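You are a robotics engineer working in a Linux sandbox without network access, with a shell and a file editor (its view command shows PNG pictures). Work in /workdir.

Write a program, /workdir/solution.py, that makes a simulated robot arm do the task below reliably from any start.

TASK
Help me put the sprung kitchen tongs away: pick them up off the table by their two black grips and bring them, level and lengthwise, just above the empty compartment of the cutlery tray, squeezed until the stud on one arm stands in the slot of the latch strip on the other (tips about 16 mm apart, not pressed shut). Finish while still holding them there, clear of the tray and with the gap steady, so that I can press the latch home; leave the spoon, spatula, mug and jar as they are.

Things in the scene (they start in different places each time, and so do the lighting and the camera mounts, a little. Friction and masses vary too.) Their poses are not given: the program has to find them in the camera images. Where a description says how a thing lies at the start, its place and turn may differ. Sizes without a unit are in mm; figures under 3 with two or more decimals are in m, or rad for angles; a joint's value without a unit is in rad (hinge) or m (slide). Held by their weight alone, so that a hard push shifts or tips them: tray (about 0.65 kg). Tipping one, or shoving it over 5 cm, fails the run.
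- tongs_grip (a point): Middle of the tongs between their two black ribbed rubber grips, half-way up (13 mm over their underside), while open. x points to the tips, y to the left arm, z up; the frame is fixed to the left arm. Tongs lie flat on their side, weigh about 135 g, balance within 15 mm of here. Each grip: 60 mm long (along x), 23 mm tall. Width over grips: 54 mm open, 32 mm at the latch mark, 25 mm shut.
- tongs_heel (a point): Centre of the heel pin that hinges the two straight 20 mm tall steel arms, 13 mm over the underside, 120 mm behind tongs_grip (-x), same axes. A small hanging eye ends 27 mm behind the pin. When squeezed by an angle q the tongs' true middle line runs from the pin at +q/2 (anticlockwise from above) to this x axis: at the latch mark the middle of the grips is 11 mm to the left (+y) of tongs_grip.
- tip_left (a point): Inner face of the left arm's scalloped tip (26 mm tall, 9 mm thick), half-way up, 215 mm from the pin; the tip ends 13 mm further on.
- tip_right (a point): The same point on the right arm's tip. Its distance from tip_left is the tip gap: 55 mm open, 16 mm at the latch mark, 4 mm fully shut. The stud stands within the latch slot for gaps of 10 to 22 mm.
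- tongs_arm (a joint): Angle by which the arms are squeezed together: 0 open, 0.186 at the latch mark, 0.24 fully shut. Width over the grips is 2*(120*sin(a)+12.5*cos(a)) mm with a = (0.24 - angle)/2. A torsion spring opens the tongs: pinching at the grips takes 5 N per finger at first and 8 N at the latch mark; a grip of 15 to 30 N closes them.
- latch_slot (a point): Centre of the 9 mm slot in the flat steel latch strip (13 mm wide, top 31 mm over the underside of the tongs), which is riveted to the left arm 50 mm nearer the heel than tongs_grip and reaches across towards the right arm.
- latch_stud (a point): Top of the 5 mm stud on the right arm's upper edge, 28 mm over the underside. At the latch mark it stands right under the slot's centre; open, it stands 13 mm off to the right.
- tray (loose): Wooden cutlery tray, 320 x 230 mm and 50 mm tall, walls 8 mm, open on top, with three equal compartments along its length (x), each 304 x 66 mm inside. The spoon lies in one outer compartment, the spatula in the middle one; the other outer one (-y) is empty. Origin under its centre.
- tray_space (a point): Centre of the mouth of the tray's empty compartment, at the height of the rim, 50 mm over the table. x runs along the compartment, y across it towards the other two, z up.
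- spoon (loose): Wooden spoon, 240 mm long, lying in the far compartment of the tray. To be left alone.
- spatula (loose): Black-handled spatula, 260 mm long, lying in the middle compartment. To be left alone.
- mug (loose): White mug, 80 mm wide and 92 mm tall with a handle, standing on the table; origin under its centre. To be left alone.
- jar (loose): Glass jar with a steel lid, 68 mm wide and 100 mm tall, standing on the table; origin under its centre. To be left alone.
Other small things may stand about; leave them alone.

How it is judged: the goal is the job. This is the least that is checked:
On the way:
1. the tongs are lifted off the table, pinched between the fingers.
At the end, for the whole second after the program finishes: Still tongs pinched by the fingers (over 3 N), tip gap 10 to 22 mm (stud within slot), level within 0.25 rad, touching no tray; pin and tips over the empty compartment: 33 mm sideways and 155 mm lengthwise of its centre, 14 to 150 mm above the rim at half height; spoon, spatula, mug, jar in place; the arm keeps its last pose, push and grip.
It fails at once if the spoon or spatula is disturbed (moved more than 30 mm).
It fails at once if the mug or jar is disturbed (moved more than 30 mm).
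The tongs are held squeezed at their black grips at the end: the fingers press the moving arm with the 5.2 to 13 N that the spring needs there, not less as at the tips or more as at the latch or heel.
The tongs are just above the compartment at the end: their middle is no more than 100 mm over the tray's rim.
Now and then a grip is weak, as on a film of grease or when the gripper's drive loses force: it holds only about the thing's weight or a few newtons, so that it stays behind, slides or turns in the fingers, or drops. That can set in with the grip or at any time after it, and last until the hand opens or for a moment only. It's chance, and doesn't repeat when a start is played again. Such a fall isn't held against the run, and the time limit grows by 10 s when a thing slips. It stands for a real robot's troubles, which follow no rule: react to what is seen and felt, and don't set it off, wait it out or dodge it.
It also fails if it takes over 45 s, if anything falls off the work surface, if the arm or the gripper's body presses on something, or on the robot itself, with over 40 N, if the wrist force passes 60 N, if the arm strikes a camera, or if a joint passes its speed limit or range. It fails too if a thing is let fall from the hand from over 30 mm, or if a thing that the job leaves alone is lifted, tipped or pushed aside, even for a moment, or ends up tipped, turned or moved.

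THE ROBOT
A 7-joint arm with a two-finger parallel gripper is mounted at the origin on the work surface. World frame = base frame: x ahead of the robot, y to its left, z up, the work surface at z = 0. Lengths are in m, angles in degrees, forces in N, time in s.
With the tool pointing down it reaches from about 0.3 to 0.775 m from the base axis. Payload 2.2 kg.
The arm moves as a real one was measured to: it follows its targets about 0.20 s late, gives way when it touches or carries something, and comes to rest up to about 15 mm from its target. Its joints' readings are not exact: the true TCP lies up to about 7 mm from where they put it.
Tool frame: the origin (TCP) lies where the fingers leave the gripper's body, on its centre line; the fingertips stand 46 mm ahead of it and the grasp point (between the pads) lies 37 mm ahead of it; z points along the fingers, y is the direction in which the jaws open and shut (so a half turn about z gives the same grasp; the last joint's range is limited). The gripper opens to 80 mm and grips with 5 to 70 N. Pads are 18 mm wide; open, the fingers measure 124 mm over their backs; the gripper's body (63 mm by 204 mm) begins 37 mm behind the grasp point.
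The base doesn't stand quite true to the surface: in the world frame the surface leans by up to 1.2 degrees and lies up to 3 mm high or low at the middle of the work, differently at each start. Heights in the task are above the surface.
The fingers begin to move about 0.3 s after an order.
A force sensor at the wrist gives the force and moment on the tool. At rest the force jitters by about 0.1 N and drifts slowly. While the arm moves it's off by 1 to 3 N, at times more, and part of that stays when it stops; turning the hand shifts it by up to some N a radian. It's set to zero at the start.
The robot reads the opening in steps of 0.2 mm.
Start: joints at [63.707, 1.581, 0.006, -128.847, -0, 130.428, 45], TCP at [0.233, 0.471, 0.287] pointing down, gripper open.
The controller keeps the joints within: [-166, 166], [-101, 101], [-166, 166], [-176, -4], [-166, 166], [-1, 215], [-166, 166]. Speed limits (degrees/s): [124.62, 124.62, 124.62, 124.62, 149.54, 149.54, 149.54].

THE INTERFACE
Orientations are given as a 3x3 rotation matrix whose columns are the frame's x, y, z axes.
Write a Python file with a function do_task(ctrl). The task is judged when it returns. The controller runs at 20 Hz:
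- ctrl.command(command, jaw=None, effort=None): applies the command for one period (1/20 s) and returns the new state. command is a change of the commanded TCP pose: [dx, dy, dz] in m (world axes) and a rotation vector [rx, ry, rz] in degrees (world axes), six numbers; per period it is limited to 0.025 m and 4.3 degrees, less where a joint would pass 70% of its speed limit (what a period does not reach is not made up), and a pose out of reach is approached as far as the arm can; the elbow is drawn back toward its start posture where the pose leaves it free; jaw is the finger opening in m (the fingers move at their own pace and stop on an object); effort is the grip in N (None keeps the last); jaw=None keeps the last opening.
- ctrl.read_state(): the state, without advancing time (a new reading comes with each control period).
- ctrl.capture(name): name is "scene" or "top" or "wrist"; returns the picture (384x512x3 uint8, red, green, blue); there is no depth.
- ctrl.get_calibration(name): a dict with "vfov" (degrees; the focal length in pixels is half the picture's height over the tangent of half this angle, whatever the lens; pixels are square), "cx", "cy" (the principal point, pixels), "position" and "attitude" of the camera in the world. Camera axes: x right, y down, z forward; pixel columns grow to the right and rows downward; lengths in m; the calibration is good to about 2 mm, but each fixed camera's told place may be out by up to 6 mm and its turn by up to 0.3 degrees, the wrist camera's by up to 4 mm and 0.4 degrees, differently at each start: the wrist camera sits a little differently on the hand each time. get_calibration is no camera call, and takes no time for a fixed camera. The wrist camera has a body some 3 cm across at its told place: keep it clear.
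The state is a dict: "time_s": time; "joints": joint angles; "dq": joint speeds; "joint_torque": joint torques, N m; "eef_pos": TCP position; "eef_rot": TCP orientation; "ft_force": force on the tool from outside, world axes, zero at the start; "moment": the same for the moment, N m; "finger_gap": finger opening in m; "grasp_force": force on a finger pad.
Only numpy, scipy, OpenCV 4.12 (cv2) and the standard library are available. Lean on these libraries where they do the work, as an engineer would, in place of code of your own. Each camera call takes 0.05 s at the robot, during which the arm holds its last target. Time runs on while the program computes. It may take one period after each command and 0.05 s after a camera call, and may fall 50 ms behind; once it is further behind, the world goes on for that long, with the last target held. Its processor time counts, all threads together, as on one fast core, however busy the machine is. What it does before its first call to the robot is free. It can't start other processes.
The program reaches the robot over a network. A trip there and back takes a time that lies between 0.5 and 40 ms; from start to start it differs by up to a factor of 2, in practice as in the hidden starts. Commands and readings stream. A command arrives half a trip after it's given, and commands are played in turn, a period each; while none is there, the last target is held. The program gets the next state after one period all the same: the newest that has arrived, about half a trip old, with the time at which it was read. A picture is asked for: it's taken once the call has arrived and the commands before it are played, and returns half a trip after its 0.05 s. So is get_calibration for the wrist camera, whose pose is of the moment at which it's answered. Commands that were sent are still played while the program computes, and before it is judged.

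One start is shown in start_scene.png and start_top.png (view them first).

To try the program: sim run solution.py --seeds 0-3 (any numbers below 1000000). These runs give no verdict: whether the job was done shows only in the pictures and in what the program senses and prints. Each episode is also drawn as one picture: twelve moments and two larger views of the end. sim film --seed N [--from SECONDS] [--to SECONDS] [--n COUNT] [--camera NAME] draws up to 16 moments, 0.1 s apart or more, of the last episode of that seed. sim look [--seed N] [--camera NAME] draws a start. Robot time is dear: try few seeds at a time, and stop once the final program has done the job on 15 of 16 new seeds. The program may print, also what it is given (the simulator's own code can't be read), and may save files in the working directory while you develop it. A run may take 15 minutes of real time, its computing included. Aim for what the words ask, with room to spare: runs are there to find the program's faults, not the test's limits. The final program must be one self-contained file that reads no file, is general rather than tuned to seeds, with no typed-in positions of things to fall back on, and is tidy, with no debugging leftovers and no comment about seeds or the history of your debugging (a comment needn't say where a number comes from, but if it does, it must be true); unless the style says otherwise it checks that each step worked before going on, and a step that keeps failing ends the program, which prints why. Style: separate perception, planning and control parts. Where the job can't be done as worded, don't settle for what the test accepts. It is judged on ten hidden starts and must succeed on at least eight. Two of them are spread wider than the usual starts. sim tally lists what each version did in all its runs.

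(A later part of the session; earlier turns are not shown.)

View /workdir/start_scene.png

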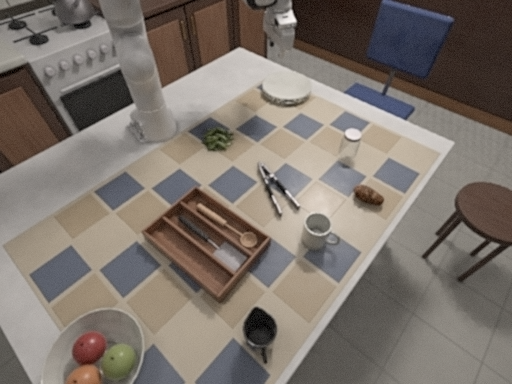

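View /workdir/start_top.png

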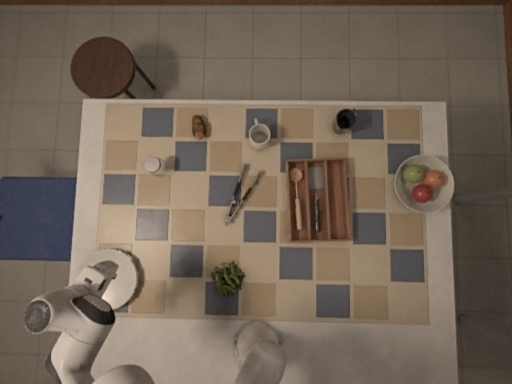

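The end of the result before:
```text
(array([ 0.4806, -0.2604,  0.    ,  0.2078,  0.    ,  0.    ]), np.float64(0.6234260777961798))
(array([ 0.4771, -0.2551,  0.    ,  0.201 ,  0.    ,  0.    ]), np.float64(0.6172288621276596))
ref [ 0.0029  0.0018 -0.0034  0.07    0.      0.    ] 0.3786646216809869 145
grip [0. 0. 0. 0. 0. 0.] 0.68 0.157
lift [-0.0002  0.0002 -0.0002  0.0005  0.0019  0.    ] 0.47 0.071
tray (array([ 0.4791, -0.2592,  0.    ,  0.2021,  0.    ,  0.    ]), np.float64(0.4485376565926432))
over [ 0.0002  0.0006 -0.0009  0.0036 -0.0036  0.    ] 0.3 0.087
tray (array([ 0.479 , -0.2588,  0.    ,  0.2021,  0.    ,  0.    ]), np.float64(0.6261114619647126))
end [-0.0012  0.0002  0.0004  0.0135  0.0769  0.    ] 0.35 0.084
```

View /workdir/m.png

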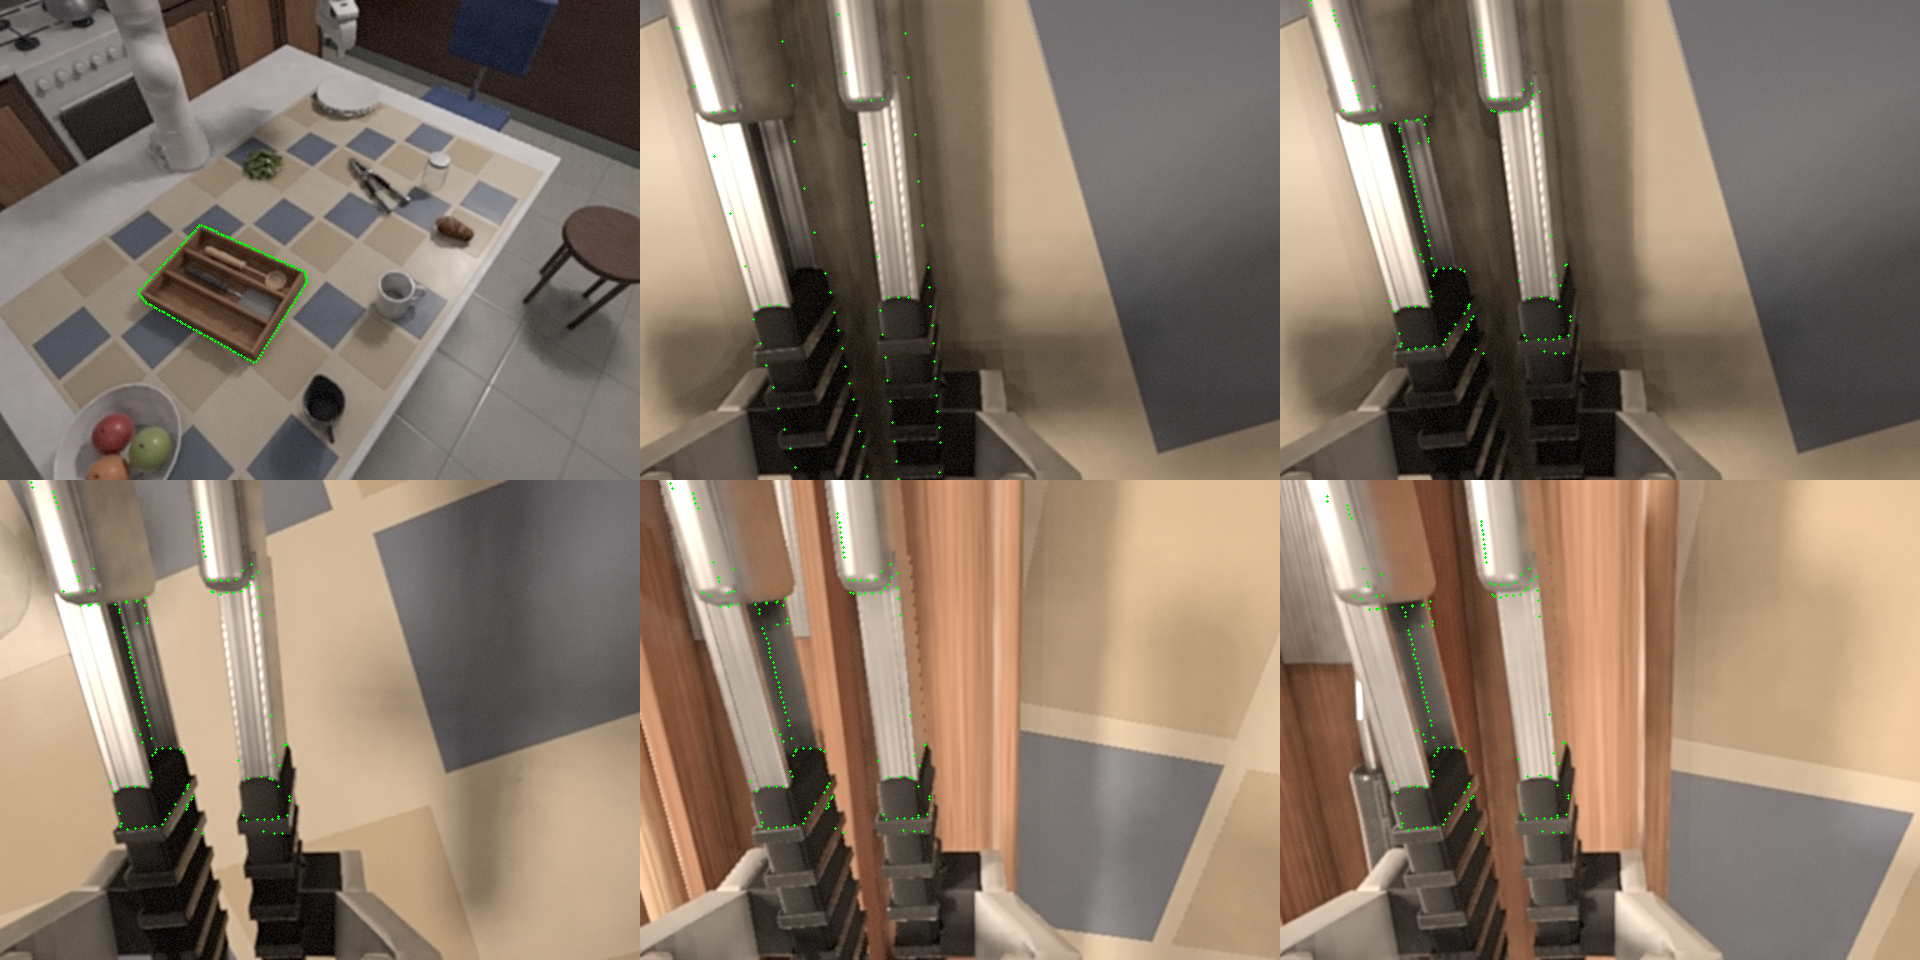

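```bash
cd /workdir; cat >> solution.py <<'E'


# ------------------------------------------------------------------ planning

LOOK_HEIGHT = 0.135             # grasp point over the tongs' middle for the first close look
READY_HEIGHT = 0.034            # the same just before the fingers go down round them
TEST_LIFT = 0.025
CARRY_HEIGHT = 0.150            # tongs' middle over the table; clears the mug and the jar
OVER_RIM = 0.040                # tongs' middle over the rim at the end


def wrist_angle(pose):
    """The last joint's angle with the hand pointing down at this pose."""
    return np.radians(45) + np.arctan2(pose[1], pose[0]) - pose[3]


def turned_round(pose, half_turns):
    sign = (-1) ** half_turns
    return np.r_[pose[:3], pose[3] + half_turns * np.pi, sign * pose[4:]]


def within_wrist_range(pose, half_turns):
    """The first of the pose's turned versions that the last joint can reach."""
    versions = (turned_round(pose, n) for n in half_turns)
    return next(p for p in versions if abs(wrist_angle(p)) < np.radians(150))


def plan_grasp(tongs, shift):
    """Hand across the grips, with its camera on the tips' side if the wrist allows."""
    return within_wrist_range(shifted(tongs, x=shift), (0, -2, 2, -1, 1))


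def plan_look(grasp):
    return shifted(at_height(grasp, grasp[2] + LOOK_HEIGHT), x=0.020)


def plan_hold(tray, in_hand, hand_yaw):
    """Hand pose that centres the held tongs over the empty compartment, with the least turning."""
    space = shifted(tray, y=-COMPARTMENT_PITCH, z=TRAY_HEIGHT + OVER_RIM)
    space[3] -= wrap(2 * in_hand[3]) / 2
    nearest_first = sorted(range(-2, 3), key=lambda n: abs(space[3] + n * np.pi - hand_yaw))
    hand = within_wrist_range(space, nearest_first)
    return shifted(hand, *-shifted(in_hand, x=LENGTH_CENTRE)[:3])


def smooth_path(start, end, speed):
    """Minimum-jerk poses, one per period, for a given peak speed."""
    distance = np.linalg.norm((end - start)[:3])
    turn = np.abs(end - start)[3:].max()
    duration = max(1.875 * distance / speed, 1.875 * turn / np.radians(65),
                   np.sqrt(5.8 * distance / 0.8), 0.2)
    u = np.linspace(0, 1, int(np.ceil(duration / PERIOD)) + 1)[1:, None]
    return start + (end - start) * u ** 3 * (10 - 15 * u + 6 * u ** 2)


# ------------------------------------------------------------------- control

PERIOD = 0.05
LAG_PERIODS = 4
GRIP_EFFORT = 28.0
CONTACT_FORCE = 3.5
COLLISION_FORCE = 15.0


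class Robot:
    """Hand motion with the arm's friction error trimmed out, the jaws and the cameras."""

    def __init__(self, ctrl):
        self.ctrl = ctrl
        self.state = ctrl.read_state()
        self.goal = np.zeros(6)
        self.goal = self.pose()
        self.home = self.goal.copy()
        self.sent = self.goal.copy()
        self.trim = np.zeros(6)
        self.goals = deque([self.goal] * (LAG_PERIODS + 3), maxlen=LAG_PERIODS + 3)
        self.poses = deque([self.goal] * 3, maxlen=3)
        self.jaw = JAW_OPEN
        self.guard = None       # called after every period; raises to stop the motion
        camera = ctrl.get_calibration("wrist")
        axes = attitude(self.goal)
        self.camera_in_hand = dict(camera, position=(camera["position"] - self.goal[:3]) @ axes,
                                   attitude=axes.T @ camera["attitude"])

    def pose(self):
        axes = np.array(self.state["eef_rot"]) @ TOOL_TO_HAND
        angles = Rotation.from_matrix(axes).as_euler("ZYX")
        angles[0] = self.goal[3] + wrap(angles[0] - self.goal[3])
        return np.r_[self.state["eef_pos"] - GRASP_AHEAD * axes[:, 2], angles]

    def speed(self):
        return np.linalg.norm((self.poses[-1] - self.poses[0])[:3]) / (2 * PERIOD)

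    def look(self, camera):
        image = self.ctrl.capture(camera)
        return View.of(image, self.ctrl.get_calibration(camera))

    def look_in_hand(self):
        return View.of(self.ctrl.capture("wrist"), self.camera_in_hand)

    def step(self, goal=None, trim_axes=(1, 1, 1, 1, 1, 1)):
        """One period. While the goal moves slowly, the error left by friction is integrated away."""
        if goal is not None:
            self.goal = goal
        self.goals.append(self.goal)
        travel = np.abs(np.diff(self.goals, axis=0)).max(0)
        if travel[:3].max() < 0.003 and travel[3:].max() < 0.01:
            error = self.goals[-1 - LAG_PERIODS] - self.pose()
            limit = (0.025, 0.025, 0.025, 0.08, 0.08, 0.08)
            self.trim = np.clip(self.trim + 0.13 * error * trim_axes, np.negative(limit), limit)
        target = self.goal + self.trim
        move = shifted(target, z=GRASP_AHEAD)[:3] - shifted(self.sent, z=GRASP_AHEAD)[:3]
        turn = Rotation.from_matrix(attitude(target) @ attitude(self.sent).T).as_rotvec(degrees=True)
        self.sent = target
        self.state = self.ctrl.command(np.r_[move, turn], jaw=self.jaw, effort=GRIP_EFFORT)
        self.poses.append(self.pose())
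        if self.guard:
            self.guard()

    def hold(self, seconds):
        for _ in range(round(seconds / PERIOD)):
            self.step(trim_axes=0)

    def move(self, target, speed=0.45):
        for pose in smooth_path(self.goal, target, speed):
            self.step(pose)
            if np.linalg.norm(self.state["ft_force"]) > COLLISION_FORCE:
                self.back_off()
                raise Failure("the hand ran into something")

    def back_off(self):
        """Give up the present goal for one just above where the hand is."""
        target = self.pose() + (0, 0, 0.015, 0, 0, 0)
        self.trim[2] = max(self.trim[2], 0.0)
        for pose in np.linspace(self.goal, target, 6)[1:]:
            self.step(pose, trim_axes=0)

    def settle(self, tolerance, timeout=1.5):
        """Wait until the hand is nearly still and near its goal."""
        for count in range(round(timeout / PERIOD)):
            self.step()
            error = np.abs(self.goal - self.pose())
            near = error[:3].max() < tolerance and error[3:].max() < 6 * tolerance
            if count >= LAG_PERIODS and near and self.speed() < 0.012:
                return
        if error[:3].max() > tolerance + 0.006:
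            raise Failure(f"the arm stays {1000 * error[:3].max():.0f} mm from its goal")

    def feel_down(self, lowest, speed=0.02):
        """Lower the hand slowly; the height at which it meets something, or None."""
        rest = self.state["ft_force"][2]
        while self.pose()[2] > lowest:
            if self.goal[2] < lowest - 0.03:
                raise Failure("the arm does not follow its goal down")
            self.step(self.goal - (0, 0, speed * PERIOD, 0, 0, 0), trim_axes=(1, 1, 0, 1, 1, 1))
            if self.state["ft_force"][2] - rest > CONTACT_FORCE:
                return self.pose()[2]
        return None

    def ease_up(self, z):
        """Rise a few millimetres to z: take up the friction's slack, and stop as the hand comes free."""
        self.trim[2] += self.goal[2] - z
        self.goal = np.r_[self.goal[:2], z, self.goal[3:]]
        for _ in range(30):
            if self.pose()[2] > z - 0.003:
                break
            self.trim[2] += 0.002 if self.trim[2] < 0 else 0.001
            self.step(trim_axes=0)
        self.hold(0.2)

    def set_jaw(self, opening):
        """Move the fingers and wait until they have stopped."""
        self.jaw = opening
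        self.hold(0.4)
        for _ in range(20):
            before = self.state["finger_gap"]
            self.hold(0.1)
            if abs(self.state["finger_gap"] - before) < 0.0003:
                break

    def has_something(self):
        return self.state["grasp_force"] > 0.5

    def check_squeeze(self):
        gap, force = self.state["finger_gap"], self.state["grasp_force"]
        if abs(gap - LATCH_WIDTH) > 0.002 or not 5.0 < force < 13.0:
            raise GripLost(f"the fingers are {1000 * gap:.1f} mm apart and press with {force:.1f} N")


# ---------------------------------------------------------------------- task

ATTEMPTS = 4


class Job:
    """Finds, picks and presents the tongs; after a slip, sets them down and picks them again."""

    def __init__(self, robot):
        self.robot = robot
        self.tray = None
        self.picked_at = None   # hand pose at the last squeeze
        self.held = None
        self.shift = 0.0        # of the grasp along the grips, towards the heavier end

    def survey(self):
        """Find the tray and the likely tongs in the fixed cameras, with the arm out of their way."""
        robot = self.robot
        if not np.allclose(robot.goal, robot.home):
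            robot.move(at_height(robot.goal, max(robot.goal[2], CARRY_HEIGHT)))
            robot.move(robot.home)
        views = [robot.look("top"), robot.look("scene")]
        self.tray = find_tray(views)
        return [pose for _, pose in find_tongs(views)]

    def inspect(self, guess):
        """The tongs' pose from a close look over the guess, or None if they are not there."""
        robot = self.robot
        robot.move(plan_look(plan_grasp(guess, 0.0)))
        robot.settle(0.02)
        tongs, score = fit_tongs([robot.look("wrist")], guess, (0.025, 0.025, 0.018, 0.15, 0, 0))
        print(f"close look: tongs {np.round(tongs, 4)} score {score:.2f}")
        return tongs if score > 0.25 else None

    def locate(self):
        if self.picked_at is not None:
            guess, self.picked_at = self.tongs, None
            tongs = self.inspect(guess)
            if tongs is not None:
                return tongs
        for guess in self.survey():
            tongs = self.inspect(guess)
            if tongs is not None:
                return tongs
        raise Failure("the tongs were not found")

    def pick(self, tongs):
        robot = self.robot
        robot.move(shifted(plan_grasp(tongs, self.shift), z=READY_HEIGHT))
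        robot.settle(0.004)
        tongs, score = fit_tongs([robot.look("wrist")], tongs, (0.008, 0.008, 0.008, 0.05, 0, 0))
        print(f"second look: tongs {np.round(tongs, 4)} score {score:.2f}")
        if score < 0.2:
            raise Failure("the tongs are not under the hand")
        grasp = plan_grasp(tongs, self.shift)
        robot.move(shifted(grasp, z=READY_HEIGHT - 0.004))

        expected = tongs[2] - TONGS_MID + FINGERTIP_AHEAD
        touch = robot.feel_down(expected - 0.012)
        print("touch", touch, expected)
        if touch is None or touch > expected + 0.010:
            robot.back_off()
            raise Failure("the fingertips did not meet the table beside the grips")
        robot.ease_up(touch + TONGS_MID - FINGERTIP_AHEAD)
        self.tongs, self.picked_at = tongs, robot.pose()
        robot.set_jaw(LATCH_WIDTH)
        robot.check_squeeze()
        hand = robot.pose()
        print("hand-grasp", np.round(hand - grasp, 4))
        flip = np.pi * (np.cos(hand[3] - tongs[3]) < 0)
        guess = make_pose(((tongs - hand)[:3] @ attitude(hand))[0], 0, tongs[2] - hand[2], flip)
        self.held = HeldTongs(robot.look_in_hand(), guess, arm_angle(robot.state["finger_gap"]))
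        print("in hand", np.round(self.held.pose, 4), round(self.held.score, 2))

    def check_seat(self):
        """Make sure the tongs have not slid or turned in the fingers."""
        moved, score = self.held.movement(self.robot.look_in_hand())
        print(f"t {self.robot.state['time_s']:.1f} moved", np.round(moved, 4), round(score, 2))
        return moved

    def present(self):
        robot = self.robot
        robot.guard = robot.check_squeeze
        robot.move(at_height(robot.goal, robot.goal[2] + TEST_LIFT))
        robot.hold(0.3)
        self.check_seat()
        robot.move(at_height(robot.goal, CARRY_HEIGHT))
        self.check_seat()
        hold = plan_hold(self.tray, self.held.pose, robot.goal[3])
        robot.move(at_height(hold, CARRY_HEIGHT))
        self.check_seat()
        robot.move(hold)
        robot.settle(0.003)
        view = robot.look("wrist")
        tray, score = fit_pose([tray_outline(view, self.tray)], self.tray, (0, 0.02, 0, 0, 0, 0))
        print("tray", np.round(self.tray, 4), np.round(tray - self.tray, 4), round(score, 2))
        if score > 0.3:
            robot.move(plan_hold(tray, self.held.pose, robot.goal[3]))
            robot.settle(0.003)
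        robot.hold(0.3)
        self.check_seat()
        robot.hold(0.1)
        print("end", np.round(robot.pose() - robot.goal, 4), robot.state["finger_gap"], robot.state["grasp_force"])

    def let_go(self):
        """Leave the hand open and clear; tongs that it still has go back where they lay."""
        robot = self.robot
        robot.guard = None
        robot.hold(0.3)
        if self.picked_at is not None and robot.jaw < JAW_OPEN:
            if robot.has_something():
                robot.move(at_height(self.picked_at, robot.goal[2]))
                robot.move(at_height(self.picked_at, self.picked_at[2] + 0.015), speed=0.2)
                robot.hold(0.3)
                robot.feel_down(self.picked_at[2] + 0.002)
        robot.set_jaw(JAW_OPEN)
        robot.move(at_height(robot.goal, max(robot.goal[2], CARRY_HEIGHT)))

    def run(self):
        for attempt in range(1, ATTEMPTS + 1):
            try:
                self.pick(self.locate())
                self.present()
                return
            except Failure as failure:
                print(f"Attempt {attempt} failed at {self.robot.state['time_s']:.1f} s: {failure}.")
                self.let_go()
        raise Failure(f"{ATTEMPTS} attempts failed")


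def do_task(ctrl):
    try:
        Job(Robot(ctrl)).run()
    except Failure as failure:
        print(f"Stopped: {failure}.")
E
cat > dev/rec.py <<'E'


import pickle as _pk, time as _tm
np.set_printoptions(suppress=True, linewidth=200)
class _Rec:
    def __init__(s, c): s.c=c; s.log=[]; s.shots=[]; s.st=c.read_state(); s.cal={}
    def read_state(s): return s.c.read_state()
    def command(s, cmd, jaw=None, effort=None):
        cmd,jaw,effort=_fault(s,cmd,jaw,effort)
        s.st=s.c.command(cmd,jaw=jaw,effort=effort); s.log.append(dict(s.st,cmd=np.array(cmd),jaw=jaw)); return s.st
    def capture(s,n):
        im=s.c.capture(n); s.shots.append([n,im,None,s.st]); return im
    def get_calibration(s,n):
        c=s.c.get_calibration(n)
        if s.shots and s.shots[-1][0]==n: s.shots[-1][2]=c
        else: s.cal[n]=(c,s.st)
        return c
def _fault(s,cmd,jaw,effort): return cmd,jaw,effort
_do=do_task
def do_task(ctrl):
    r=_Rec(ctrl)
    try: _do(r)
    finally:
        f='data/run_%d.pkl'%(_tm.time()*1000%1e8); print(f)
        _pk.dump((r.log,r.shots,r.cal),open(f,'wb'))
E
cat solution.py dev/rec.py > dev/run.py; sim run dev/run.py --seeds 0-1
```

```text
seed 0: ran (18.27 s, 0.38 s of it while the program computed)
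  peaks (forces smoothed over 0.04 s; joint_speed as a share of its limit): {'wrist_N': 7.25, 'joint_speed': 0.37}
  printed:
    close look: tongs [ 0.4951 -0.226   0.0154 -0.0059  0.      0.    ] score 0.46
    second look: tongs [ 0.4974 -0.2248  0.0155  0.0014  0.      0.    ] score 0.47
    touch 0.011552028460164288 0.01149744128361552
    hand-grasp [ 0.0048 -0.0027 -0.0003 -0.0009 -0.0068 -0.0061]
    in hand [-0.0087  0.0004 -0.0032 -0.0127  0.      0.    ] 0.41
    t 10.5 moved [-0.0001 -0.     -0.0003  0.0026 -0.0074  0.    ] 0.54
    t 11.5 moved [-0.0001 -0.0001 -0.0005  0.0043 -0.0089  0.    ] 0.39
    t 13.4 moved [-0.0002  0.     -0.0002 -0.001  -0.0056  0.    ] 0.52
    tray [ 0.5187  0.282   0.     -0.0557  0.      0.    ] [-0.0004 -0.008   0.      0.      0.      0.    ] 0.66
    t 16.8 moved [-0.0003  0.      0.0001 -0.      0.0003  0.    ] 0.45
    end [ 0.0018  0.0008 -0.0034  0.0026  0.0017 -0.0014] 0.032088 7.303448393940926
    data/run_13306801.pkl
seed 1: ran (18.57 s, 0.4 s of it while the program computed)
  peaks (forces smoothed over 0.04 s; joint_speed as a share of its limit): {'wrist_N': 7.01, 'joint_speed': 0.34}
  printed:
    close look: tongs [ 0.4891 -0.2437  0.019  -0.491   0.      0.    ] score 0.43
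    second look: tongs [ 0.4895 -0.2422  0.0172 -0.4773  0.      0.    ] score 0.46
    touch 0.013430854221470022 0.013166310728640003
    hand-grasp [ 0.0043 -0.0016 -0.0011  0.0011 -0.0083 -0.001 ]
    in hand [-0.0083  0.004  -0.0029 -0.0018  0.      0.    ] 0.38
    t 11.9 moved [-0.0001  0.     -0.0005 -0.0004 -0.0071  0.    ] 0.49
    t 12.9 moved [-0.001   0.0001  0.0009 -0.002   0.0714  0.    ] 0.27
    t 14.5 moved [-0.0002 -0.0002  0.0011  0.0094  0.0212  0.    ] 0.46
    tray [0.5816 0.131  0.     0.2215 0.     0.    ] [ 0.0008 -0.0037  0.      0.      0.      0.    ] 0.55
    t 17.1 moved [-0.0009  0.0002  0.0024  0.0047  0.0892  0.    ] 0.42
    end [ 0.0011 -0.0009 -0.0013  0.0016 -0.0006 -0.0024] 0.032256 7.3562367260456085
    data/run_13308984.pkl
seed 0 drawn, picture: /workdir/pics/film_5_0.png
seed 1 drawn, picture: /workdir/pics/film_5_1.png
2 run
```

```bash
cd /workdir; cat > dev/trace.py <<'E'
import pickle,sys,numpy as np
np.set_printoptions(suppress=True,linewidth=200)
log,shots,cal=pickle.load(open(sys.argv[1],'rb')); a,b=float(sys.argv[2]),float(sys.argv[3]); k=int(sys.argv[4])
c=cal['wrist'][1]['eef_pos']+np.cumsum([s['cmd'][:3] for s in log],0)
for i in range(0,len(log),k):
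    s=log[i]
    if a<s['time_s']<b: print('%.2f'%s['time_s'],np.round(s['eef_pos']*1e3,1),np.round((c[i]-s['eef_pos'])*1e3,1),np.round(np.degrees(s['eef_rot'][:2,2]),1),np.round(s['ft_force'],1),np.round(s['moment'],3),round(s['finger_gap']*1e3,1),round(s['grasp_force'],1))
E
python3 dev/trace.py data/run_13308984.pkl 2.5 20 3
cat > dev/shots.py <<'E'
import pickle,sys,numpy as np,cv2
ims=[]
for f in sys.argv[1:]:
  log,shots,cal=pickle.load(open(f,'rb'))
  for n,im,c,s in shots:
    if s['time_s']<1: continue
    i=np.ascontiguousarray(im[...,::-1]); cv2.putText(i,'%.1f'%s['time_s'],(440,20),0,.7,(0,255,0),2); ims.append(i)
while len(ims)%4: ims.append(ims[0]*0)
cv2.imwrite('m.png',np.vstack([np.hstack(ims[i:i+4]) for i in range(0,len(ims),4)]))
E
python3 dev/shots.py data/run_*
```

View /workdir/m.png

```text
2.55 [411.4 -23.4 222.6] [ 36.5 -68.8 -15.3] [0.  0.6] [-0.9  0.7 -1.8] [-0.035  0.014  0.002] 80.0 0.0
2.70 [428.5 -75.7 217.6] [ 37.1 -62.9 -16.9] [0.3 0.7] [-0.3 -2.3  1.8] [-0.036  0.014 -0.009] 80.0 0.0
2.85 [ 446.5 -122.1  212.2] [ 33.9 -55.  -17. ] [0.4 0.6] [ 0.5 -0.5  0.2] [-0.018  0.013 -0.   ] 80.0 0.0
3.00 [ 463.1 -163.3  205.8] [ 28.8 -43.8 -14.9] [0.7 0.1] [-2.2 -0.9 -0.3] [-0.023 -0.007  0.001] 80.0 0.0
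3.15 [ 476.7 -197.1  198.9] [ 23.2 -31.1 -11. ] [ 0.8 -0.7] [ 0.1 -0.3  1. ] [-0.018 -0.003 -0.002] 80.0 0.0
3.30 [ 487.1 -220.9  192.8] [ 17.8 -20.2  -6.7] [ 0.5 -1.1] [-0.6  0.4 -0.8] [-0.009 -0.008 -0.01 ] 80.0 0.0
3.45 [ 494.6 -236.5  188.4] [ 12.6 -10.7  -3.2] [ 0.2 -1.2] [-0.6  0.2  0.7] [ 0.015 -0.013 -0.001] 80.0 0.0
3.60 [ 499.2 -245.1  185.6] [ 9.7 -4.  -0.8] [ 0.1 -1.3] [-0.4 -0.2 -1.2] [ 0.022 -0.013 -0.003] 80.0 0.0
3.75 [ 502.1 -248.   184.3] [ 9.7 -1.7  0.6] [ 0.1 -1. ] [ 0.3  0.4 -0.3] [ 0.043 -0.001  0.   ] 80.0 0.0
3.90 [ 505.  -248.3  184.2] [ 8.5 -1.5  1. ] [ 0.1 -0.6] [-1.3  0.4 -0.1] [ 0.052 -0.006 -0.008] 80.0 0.0
4.05 [ 507.6 -248.3  184.6] [ 6.7 -1.6  0.8] [ 0.1 -0.1] [-0.7  0.8  0. ] [ 0.031 -0.019 -0.006] 80.0 0.0
4.20 [ 509.1 -248.3  184.7] [ 4.9 -1.8  0.8] [0.2 0.2] [-0.7 -0.1 -0. ] [ 0.036  0.005 -0.001] 80.0 0.0
4.47 [ 509.8 -248.5  184.3] [ 2.9 -1.5 -2.5] [0.4 0.7] [-0.7  0.1  0. ] [-0.007  0.002 -0.017] 80.0 0.0
4.62 [ 509.6 -247.8  182.7] [ -0.7  -1.2 -19.8] [0.3 0.9] [0.3 0.  0.7] [-0.003 -0.004 -0.005] 80.0 0.0
4.78 [ 507.9 -247.   173.3] [ -4.9  -0.4 -40.3] [-0.3  1.3] [-0.  -0.3  1.4] [ 0.003 -0.021  0.008] 80.0 0.0
4.92 [ 504.  -246.8  149.9] [ -6.4   0.8 -44.4] [-0.6  1. ] [-0.8  0.3 -0.4] [ 0.006 -0.049 -0.011] 80.0 0.0
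5.08 [ 497.8 -245.4  118.7] [ -2.8   0.  -26.7] [-1.2  0.7] [-1.7  0.8 -0.6] [ 0.004 -0.016 -0.013] 80.0 0.0
5.22 [ 493.5 -244.4   95.6] [ 1.2 -0.9 -4.9] [-1.6  0.5] [-0.4  1.3 -0.8] [ 0.022 -0.043 -0.001] 80.0 0.0
5.38 [ 492.2 -244.1   87.8] [ 1.7 -1.1  2.9] [-1.6  0.7] [-0.9  0.  -1.2] [ 0.032 -0.023 -0.007] 80.0 0.0
5.53 [ 493.5 -244.6   88. ] [-1.  -0.4  3.5] [-1.1  0.6] [-0.2  0.1  0.3] [ 0.007 -0.037 -0.012] 80.0 0.0
5.67 [ 495.1 -245.2   88.3] [-4.5  0.7  3.9] [-0.4  0.6] [-0.3  0.4 -0. ] [ 0.021 -0.025 -0.   ] 80.0 0.0
5.83 [ 495.1 -245.4   87.7] [-6.9  1.4  5.2] [0.1 0.5] [-0.6 -0.   0.2] [ 0.005 -0.022 -0.009] 80.0 0.0
5.97 [ 493.7 -244.9   86.3] [-7.8  1.5  7.7] [0.3 0.5] [-1.4  0.2 -0.2] [ 0.028  0.002 -0.009] 80.0 0.0
6.12 [ 491.9 -244.3   86. ] [-7.5  1.3  9.5] [0.3 0.4] [-0.4  0.5 -0.2] [ 0.023  0.012 -0.002] 80.0 0.0
6.28 [ 490.2 -244.    87.3] [-6.7  1.2  9.6] [0.2 0.2] [-0.6  0.3  0.3] [ 0.041  0.002 -0.004] 80.0 0.0
6.42 [ 489.1 -244.    89.3] [-5.9  1.3  8.5] [0.2 0.1] [0.1 0.7 0.3] [ 0.033 -0.    -0.008] 80.0 0.0
6.70 [ 488.1 -244.    91.2] [-4.8  1.4  6.2] [ 0.2 -0. ] [-0.7 -0.1  0.2] [ 0.036  0.007 -0.001] 80.0 0.0
6.85 [ 487.9 -243.8   91.2] [-3.7  2.7  0.6] [0.2 0. ] [-0.4  0.4 -0.1] [ 0.008 -0.001 -0.01 ] 80.0 0.0
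7.00 [ 487.3 -242.1   90.1] [-2.6  1.2 -0.9] [0.1 0.1] [-0.5  0.2 -0.1] [ 0.045 -0.009 -0.01 ] 80.0 0.0
7.15 [ 486.8 -240.8   89.3] [-1.1 -0.4 -3. ] [0.  0.2] [-0.6  0.5  0.2] [ 0.039  0.004 -0.003] 80.0 0.0
7.30 [ 486.6 -240.6   88.6] [ 0.2 -1.2 -5.3] [0.1 0.2] [-0.7 -0.3 -0.2] [0.017 0.001 0.001] 80.0 0.0
7.45 [ 486.3 -240.6   86.6] [ 1.6 -1.7 -6.3] [0.1 0.1] [-0.3  0.2  0.6] [ 0.028  0.    -0.008] 80.0 0.0
7.60 [ 485.9 -240.4   83.6] [ 3.3 -2.5 -6.3] [0. 0.] [-0.5  0.3 -0. ] [ 0.031 -0.01  -0.004] 80.0 0.0
7.75 [ 485.4 -240.1   80.4] [ 5.3 -3.5 -6.2] [-0. -0.] [-0.7 -0.7  0.8] [ 0.018 -0.003  0.003] 80.0 0.0
7.90 [ 485.1 -239.9   77.6] [ 7.3 -4.6 -6.3] [-0.1 -0. ] [-0.7  0.2  0.2] [ 0.04   0.008 -0.017] 80.0 0.0
8.05 [ 486.  -240.3   75. ] [ 8.  -5.  -6.8] [-0.1 -0. ] [-1.   0.8 -0.2] [ 0.036 -0.017 -0.012] 80.0 0.0
8.20 [ 487.5 -241.1   72.4] [ 7.7 -4.8 -7.1] [-0. -0.] [-0.4  1.  -0.3] [ 0.025 -0.002 -0.009] 80.0 0.0
8.35 [ 488.9 -241.9   69.4] [ 6.9 -4.3 -7.2] [-0. -0.] [-0.9  0.2  0.1] [0.027 0.002 0.   ] 80.0 0.0
8.50 [ 489.7 -242.4   66.3] [ 6.2 -3.8 -7. ] [-0. -0.] [-0.2  0.2 -0. ] [ 0.031 -0.003  0.013] 80.0 0.0
8.65 [ 490.1 -242.6   63.1] [ 5.6 -3.5 -6.8] [-0. -0.] [-0.9  0.4  0. ] [ 0.042 -0.015 -0.011] 80.0 0.0
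8.80 [ 490.1 -242.6   60. ] [ 5.3 -3.3 -6.8] [-0. -0.] [-0.5  0.1 -0.1] [ 0.042 -0.009  0.006] 80.0 0.0
8.95 [ 490.  -242.4   57. ] [ 5.3 -3.3 -6.8] [-0. -0.] [-0.8  0.2 -0.2] [ 0.028  0.003 -0.009] 80.0 0.0
9.10 [ 489.7 -242.3   54.1] [ 5.4 -3.4 -6.8] [-0. -0.] [-0.6 -0.1 -0. ] [ 0.039 -0.02  -0.021] 80.0 0.0
9.25 [ 489.5 -242.2   51.2] [ 5.5 -3.4 -6.9] [-0. -0.] [-0.   0.5  0.4] [ 0.024 -0.002 -0.011] 80.0 0.0
9.40 [ 489.7 -242.3   50.5] [ 5.3 -3.3 -3.3] [-0.  -0.1] [-2.   1.2  3.8] [ 0.06   0.412 -0.092] 80.0 1.9
9.55 [ 489.8 -242.3   50.6] [ 5.3 -3.3  2.7] [-0.  -0.1] [-2.3  1.7  3.5] [ 0.152  0.502 -0.124] 80.0 1.7
9.70 [ 490.  -242.4   50.7] [ 5.  -3.2  6.6] [ 0.  -0.1] [-0.7  0.4  0.3] [ 0.045  0.025 -0.003] 80.0 0.0
9.85 [ 491.9 -243.3   51.9] [ 3.2 -2.4  7.4] [ 0.2 -0.2] [-0.7  0.1  0.4] [ 0.036 -0.    -0.01 ] 80.0 0.0
10.00 [ 493.1 -243.9   52.9] [ 1.9 -1.7  6.4] [ 0.4 -0.3] [-0.4  0.3 -0.2] [ 0.05   0.001 -0.008] 80.0 0.0
10.15 [ 493.3 -244.1   53.1] [ 1.7 -1.5  6.2] [ 0.4 -0.3] [-0.6  0.2  0. ] [ 0.047  0.005 -0.005] 80.0 0.0
10.30 [ 493.3 -244.1   53.1] [ 1.7 -1.5  6.2] [ 0.4 -0.3] [-0.5  0.1 -0. ] [ 0.049 -0.005  0.006] 80.0 0.0
10.45 [ 493.3 -244.1   53. ] [ 1.7 -1.6  6.2] [ 0.4 -0.3] [-0.5  0.4  0. ] [ 0.034  0.008 -0.006] 69.9 0.0
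10.60 [ 493.2 -244.2   53. ] [ 1.8 -1.4  6.2] [ 0.4 -0.3] [-0.3  0.1 -0.3] [ 0.046 -0.015  0.007] 55.3 4.6
10.75 [ 493.4 -243.9   53.1] [ 1.6 -1.7  6.2] [ 0.4 -0.3] [-0.3  0.5 -0. ] [ 0.096 -0.04   0.013] 40.3 6.5
10.90 [ 493.6 -243.6   53.1] [ 1.5 -2.   6.1] [ 0.4 -0.3] [-0.2  0.3  0.3] [ 0.087 -0.024  0.026] 32.6 7.4
11.05 [ 493.6 -243.6   53.1] [ 1.5 -2.   6.1] [ 0.4 -0.3] [-0.4  0.5  0.1] [ 0.104 -0.025  0.005] 32.3 7.5
11.26 [ 493.6 -243.6   53.1] [ 0.4 -1.6  8.4] [ 0.4 -0.3] [-0.2  0.4  0.2] [ 0.092 -0.033  0.018] 32.3 7.5
11.41 [ 493.6 -243.9   53.4] [ 0.4 -1.3 21.3] [ 0.4 -0.3] [-0.3  0.3 -2.2] [0.071 0.045 0.001] 32.3 7.4
11.56 [ 495.4 -245.1   58.6] [-1.4 -0.2 25.7] [ 0.7 -0.4] [-0.8 -0.2 -1.7] [ 0.02   0.018 -0.016] 32.3 7.4
11.71 [ 497.9 -246.2   69.5] [-4.   1.  15.1] [ 0.9 -0.5] [-0.5 -0.7 -1.3] [ 0.023  0.009 -0.006] 32.3 7.4
11.86 [ 499.5 -246.9   76.4] [-5.5  1.7  8.2] [ 1.1 -0.5] [-0.9  0.2 -0.3] [ 0.031 -0.003 -0.011] 32.3 7.4
12.07 [ 499.  -246.8   76.8] [-7.6  2.8  9.6] [ 1.  -0.5] [-0.3 -0.1 -1.4] [ 0.02   0.024 -0.005] 32.3 7.4
12.22 [ 497.4 -246.1   76.2] [-7.3  2.7 23.8] [ 0.8 -0.4] [-0.   0.3 -1.2] [ 0.027  0.011 -0.012] 32.3 7.4
12.37 [ 496.7 -245.6   82. ] [-6.5  2.2 46.2] [ 0.5 -0.2] [-1.  -0.2 -2.9] [ 0.038  0.036 -0.019] 32.3 7.4
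12.52 [ 499.  -246.2  102.4] [-8.8  2.9 58.6] [ 0.4 -0. ] [-1.7  0.6  0.3] [ 0.024 -0.001  0.   ] 32.3 7.4
12.67 [ 501.8 -247.1  135.5] [-11.7   3.7  49.4] [0.5 0.1] [ 0.5 -0.4  0.7] [ 0.001 -0.045 -0.   ] 32.3 7.4
12.82 [ 502.2 -247.1  168.2] [-12.1   3.8  24.8] [0.7 0.2] [0.4 0.1 0.1] [ 0.001 -0.03  -0.005] 32.3 7.4
13.03 [ 498.6 -245.7  189. ] [-8.2  3.1  4.1] [0.9 0.1] [-0.8  0.2  0.2] [0.001 0.016 0.005] 32.3 7.4
13.18 [ 496.2 -244.3  187.7] [-4.  11.6  4.8] [0.6 0.2] [-0.5  0.4 -0.7] [-0.029  0.012 -0.003] 32.3 7.4
13.33 [ 496.2 -238.2  185.3] [ 6.6 29.7  7.3] [0.3 0.3] [-0.3 -0.4 -1.5] [-0.099  0.059 -0.02 ] 32.3 7.4
13.48 [ 503.5 -220.6  184.6] [16.6 51.5  8. ] [0.2 0.5] [-2.7 -3.  -1.1] [-0.169  0.038 -0.013] 32.3 7.4
13.63 [ 517.8 -184.6  184.7] [24.5 66.1  7.9] [0.2 0.6] [-0.  -2.1 -1.8] [-0.151  0.004 -0.009] 32.3 7.4
13.78 [ 534.9 -132.6  186.2] [31.3 68.6  6.4] [0.4 0.6] [-1.1 -2.  -0.3] [-0.049  0.014 -0.007] 32.3 7.4
13.93 [553.9 -75.  190.7] [34.5 61.6  1.9] [0.6 0.5] [-0.9  0.6 -0.5] [0.019 0.006 0.004] 32.3 7.4
14.08 [573.1 -21.5 194. ] [32.6 47.5 -1.5] [0.8 0.5] [ 1.8  0.2 -1.1] [ 0.084 -0.007  0.009] 32.3 7.4
14.23 [590.   21.4 194.6] [26.3 28.7 -2.1] [0.8 0.4] [-1.2  0.1  2. ] [ 0.124 -0.04  -0.004] 32.3 7.4
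14.38 [602.8  49.2 193.1] [17.5 10.  -0.6] [0.7 0.4] [-0.3  0.9  0.4] [ 0.13  -0.036  0.006] 32.3 7.4
14.59 [612.2  62.9 190.3] [ 8.4 -3.   2.1] [0.5 0.5] [-0.1  0.8 -1.7] [ 0.071 -0.043  0.008] 32.3 7.4
14.74 [614.5  61.7 189. ] [ 7.4 -2.3 -6.8] [0.5 0.5] [-0.5 -0.2 -0.5] [-0.     0.008  0.005] 32.3 7.4
14.89 [614.8  59.  184.5] [  7.1   0.5 -25. ] [0.1 0.4] [ 0.5 -0.7  0.1] [-0.002 -0.042  0.014] 32.3 7.4
15.04 [613.1  58.3 169.7] [  8.7   1.2 -29.8] [-0.6  0.2] [-0.1 -0.4 -0.2] [-0.008 -0.023 -0.007] 32.3 7.4
15.19 [612.3  58.8 147.7] [  9.6   0.7 -12.6] [-0.9  0.3] [-1.1 -0.6 -3.2] [ 0.007 -0.035 -0.002] 32.3 7.4
15.34 [612.   59.  132.6] [9.9 0.5 2.4] [-1.1  0.2] [-0.3 -0.5 -2.9] [ 0.002 -0.032  0.004] 32.3 7.4
15.49 [613.6  58.8 130.3] [12.2  1.2  4.3] [-1.1  0.1] [-0.4 -0.3 -1.4] [ 0.012 -0.033 -0.011] 32.3 7.4
15.64 [616.9  58.9 133. ] [12.   1.6  1.1] [-0.6 -0.1] [-0.9 -0.2 -1.5] [ 0.019 -0.028 -0.003] 32.3 7.4
15.79 [619.9  59.4 134.5] [10.6  1.6 -1.8] [-0.2 -0.2] [-0.2  0.3 -1.5] [ 0.017 -0.021  0.005] 32.3 7.4
15.94 [621.8  59.7 133.5] [ 9.4  1.5 -2.6] [ 0.1 -0.3] [ 0.2 -0.2 -0.9] [ 0.024 -0.007  0.003] 32.3 7.4
16.09 [622.9  59.8 131.2] [ 8.4  1.6 -1.4] [ 0.1 -0.4] [-0.9 -0.5 -1.5] [ 0.028 -0.023 -0.005] 32.3 7.4
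16.24 [623.3  59.7 129.3] [7.7 1.9 0.4] [ 0.1 -0.5] [-0.5  0.6 -1.1] [ 0.023 -0.015  0.001] 32.3 7.4
16.46 [623.5  59.5 128.4] [7.6 0.5 1.7] [ 0.1 -0.6] [-0.5 -0.1 -1.3] [0.042 0.001 0.006] 32.3 7.4
16.61 [623.8  58.7 128.5] [ 7.2 -0.2  2.1] [ 0.1 -0.7] [-0.3  0.1 -1.2] [ 0.059 -0.008  0.001] 32.3 7.4
16.76 [624.2  56.6 128.7] [6.5 1.6 2.5] [ 0.1 -0.5] [-0.5 -0.  -1.1] [ 0.024 -0.018  0.004] 32.3 7.4
16.91 [624.3  55.8 128.7] [6.2 2.4 2.6] [ 0.1 -0.3] [-0.2 -0.1 -1.5] [ 0.027 -0.006  0.009] 32.3 7.4
17.06 [624.3  55.6 128.7] [6.2 2.5 2.7] [ 0.1 -0.2] [-0.5 -0.1 -1. ] [ 0.014 -0.015  0.006] 32.3 7.4
17.27 [624.3  55.7 128.6] [6.3 2.5 2.7] [ 0.1 -0.1] [-0.3 -0.  -1.3] [ 0.018 -0.    -0.001] 32.3 7.4
```

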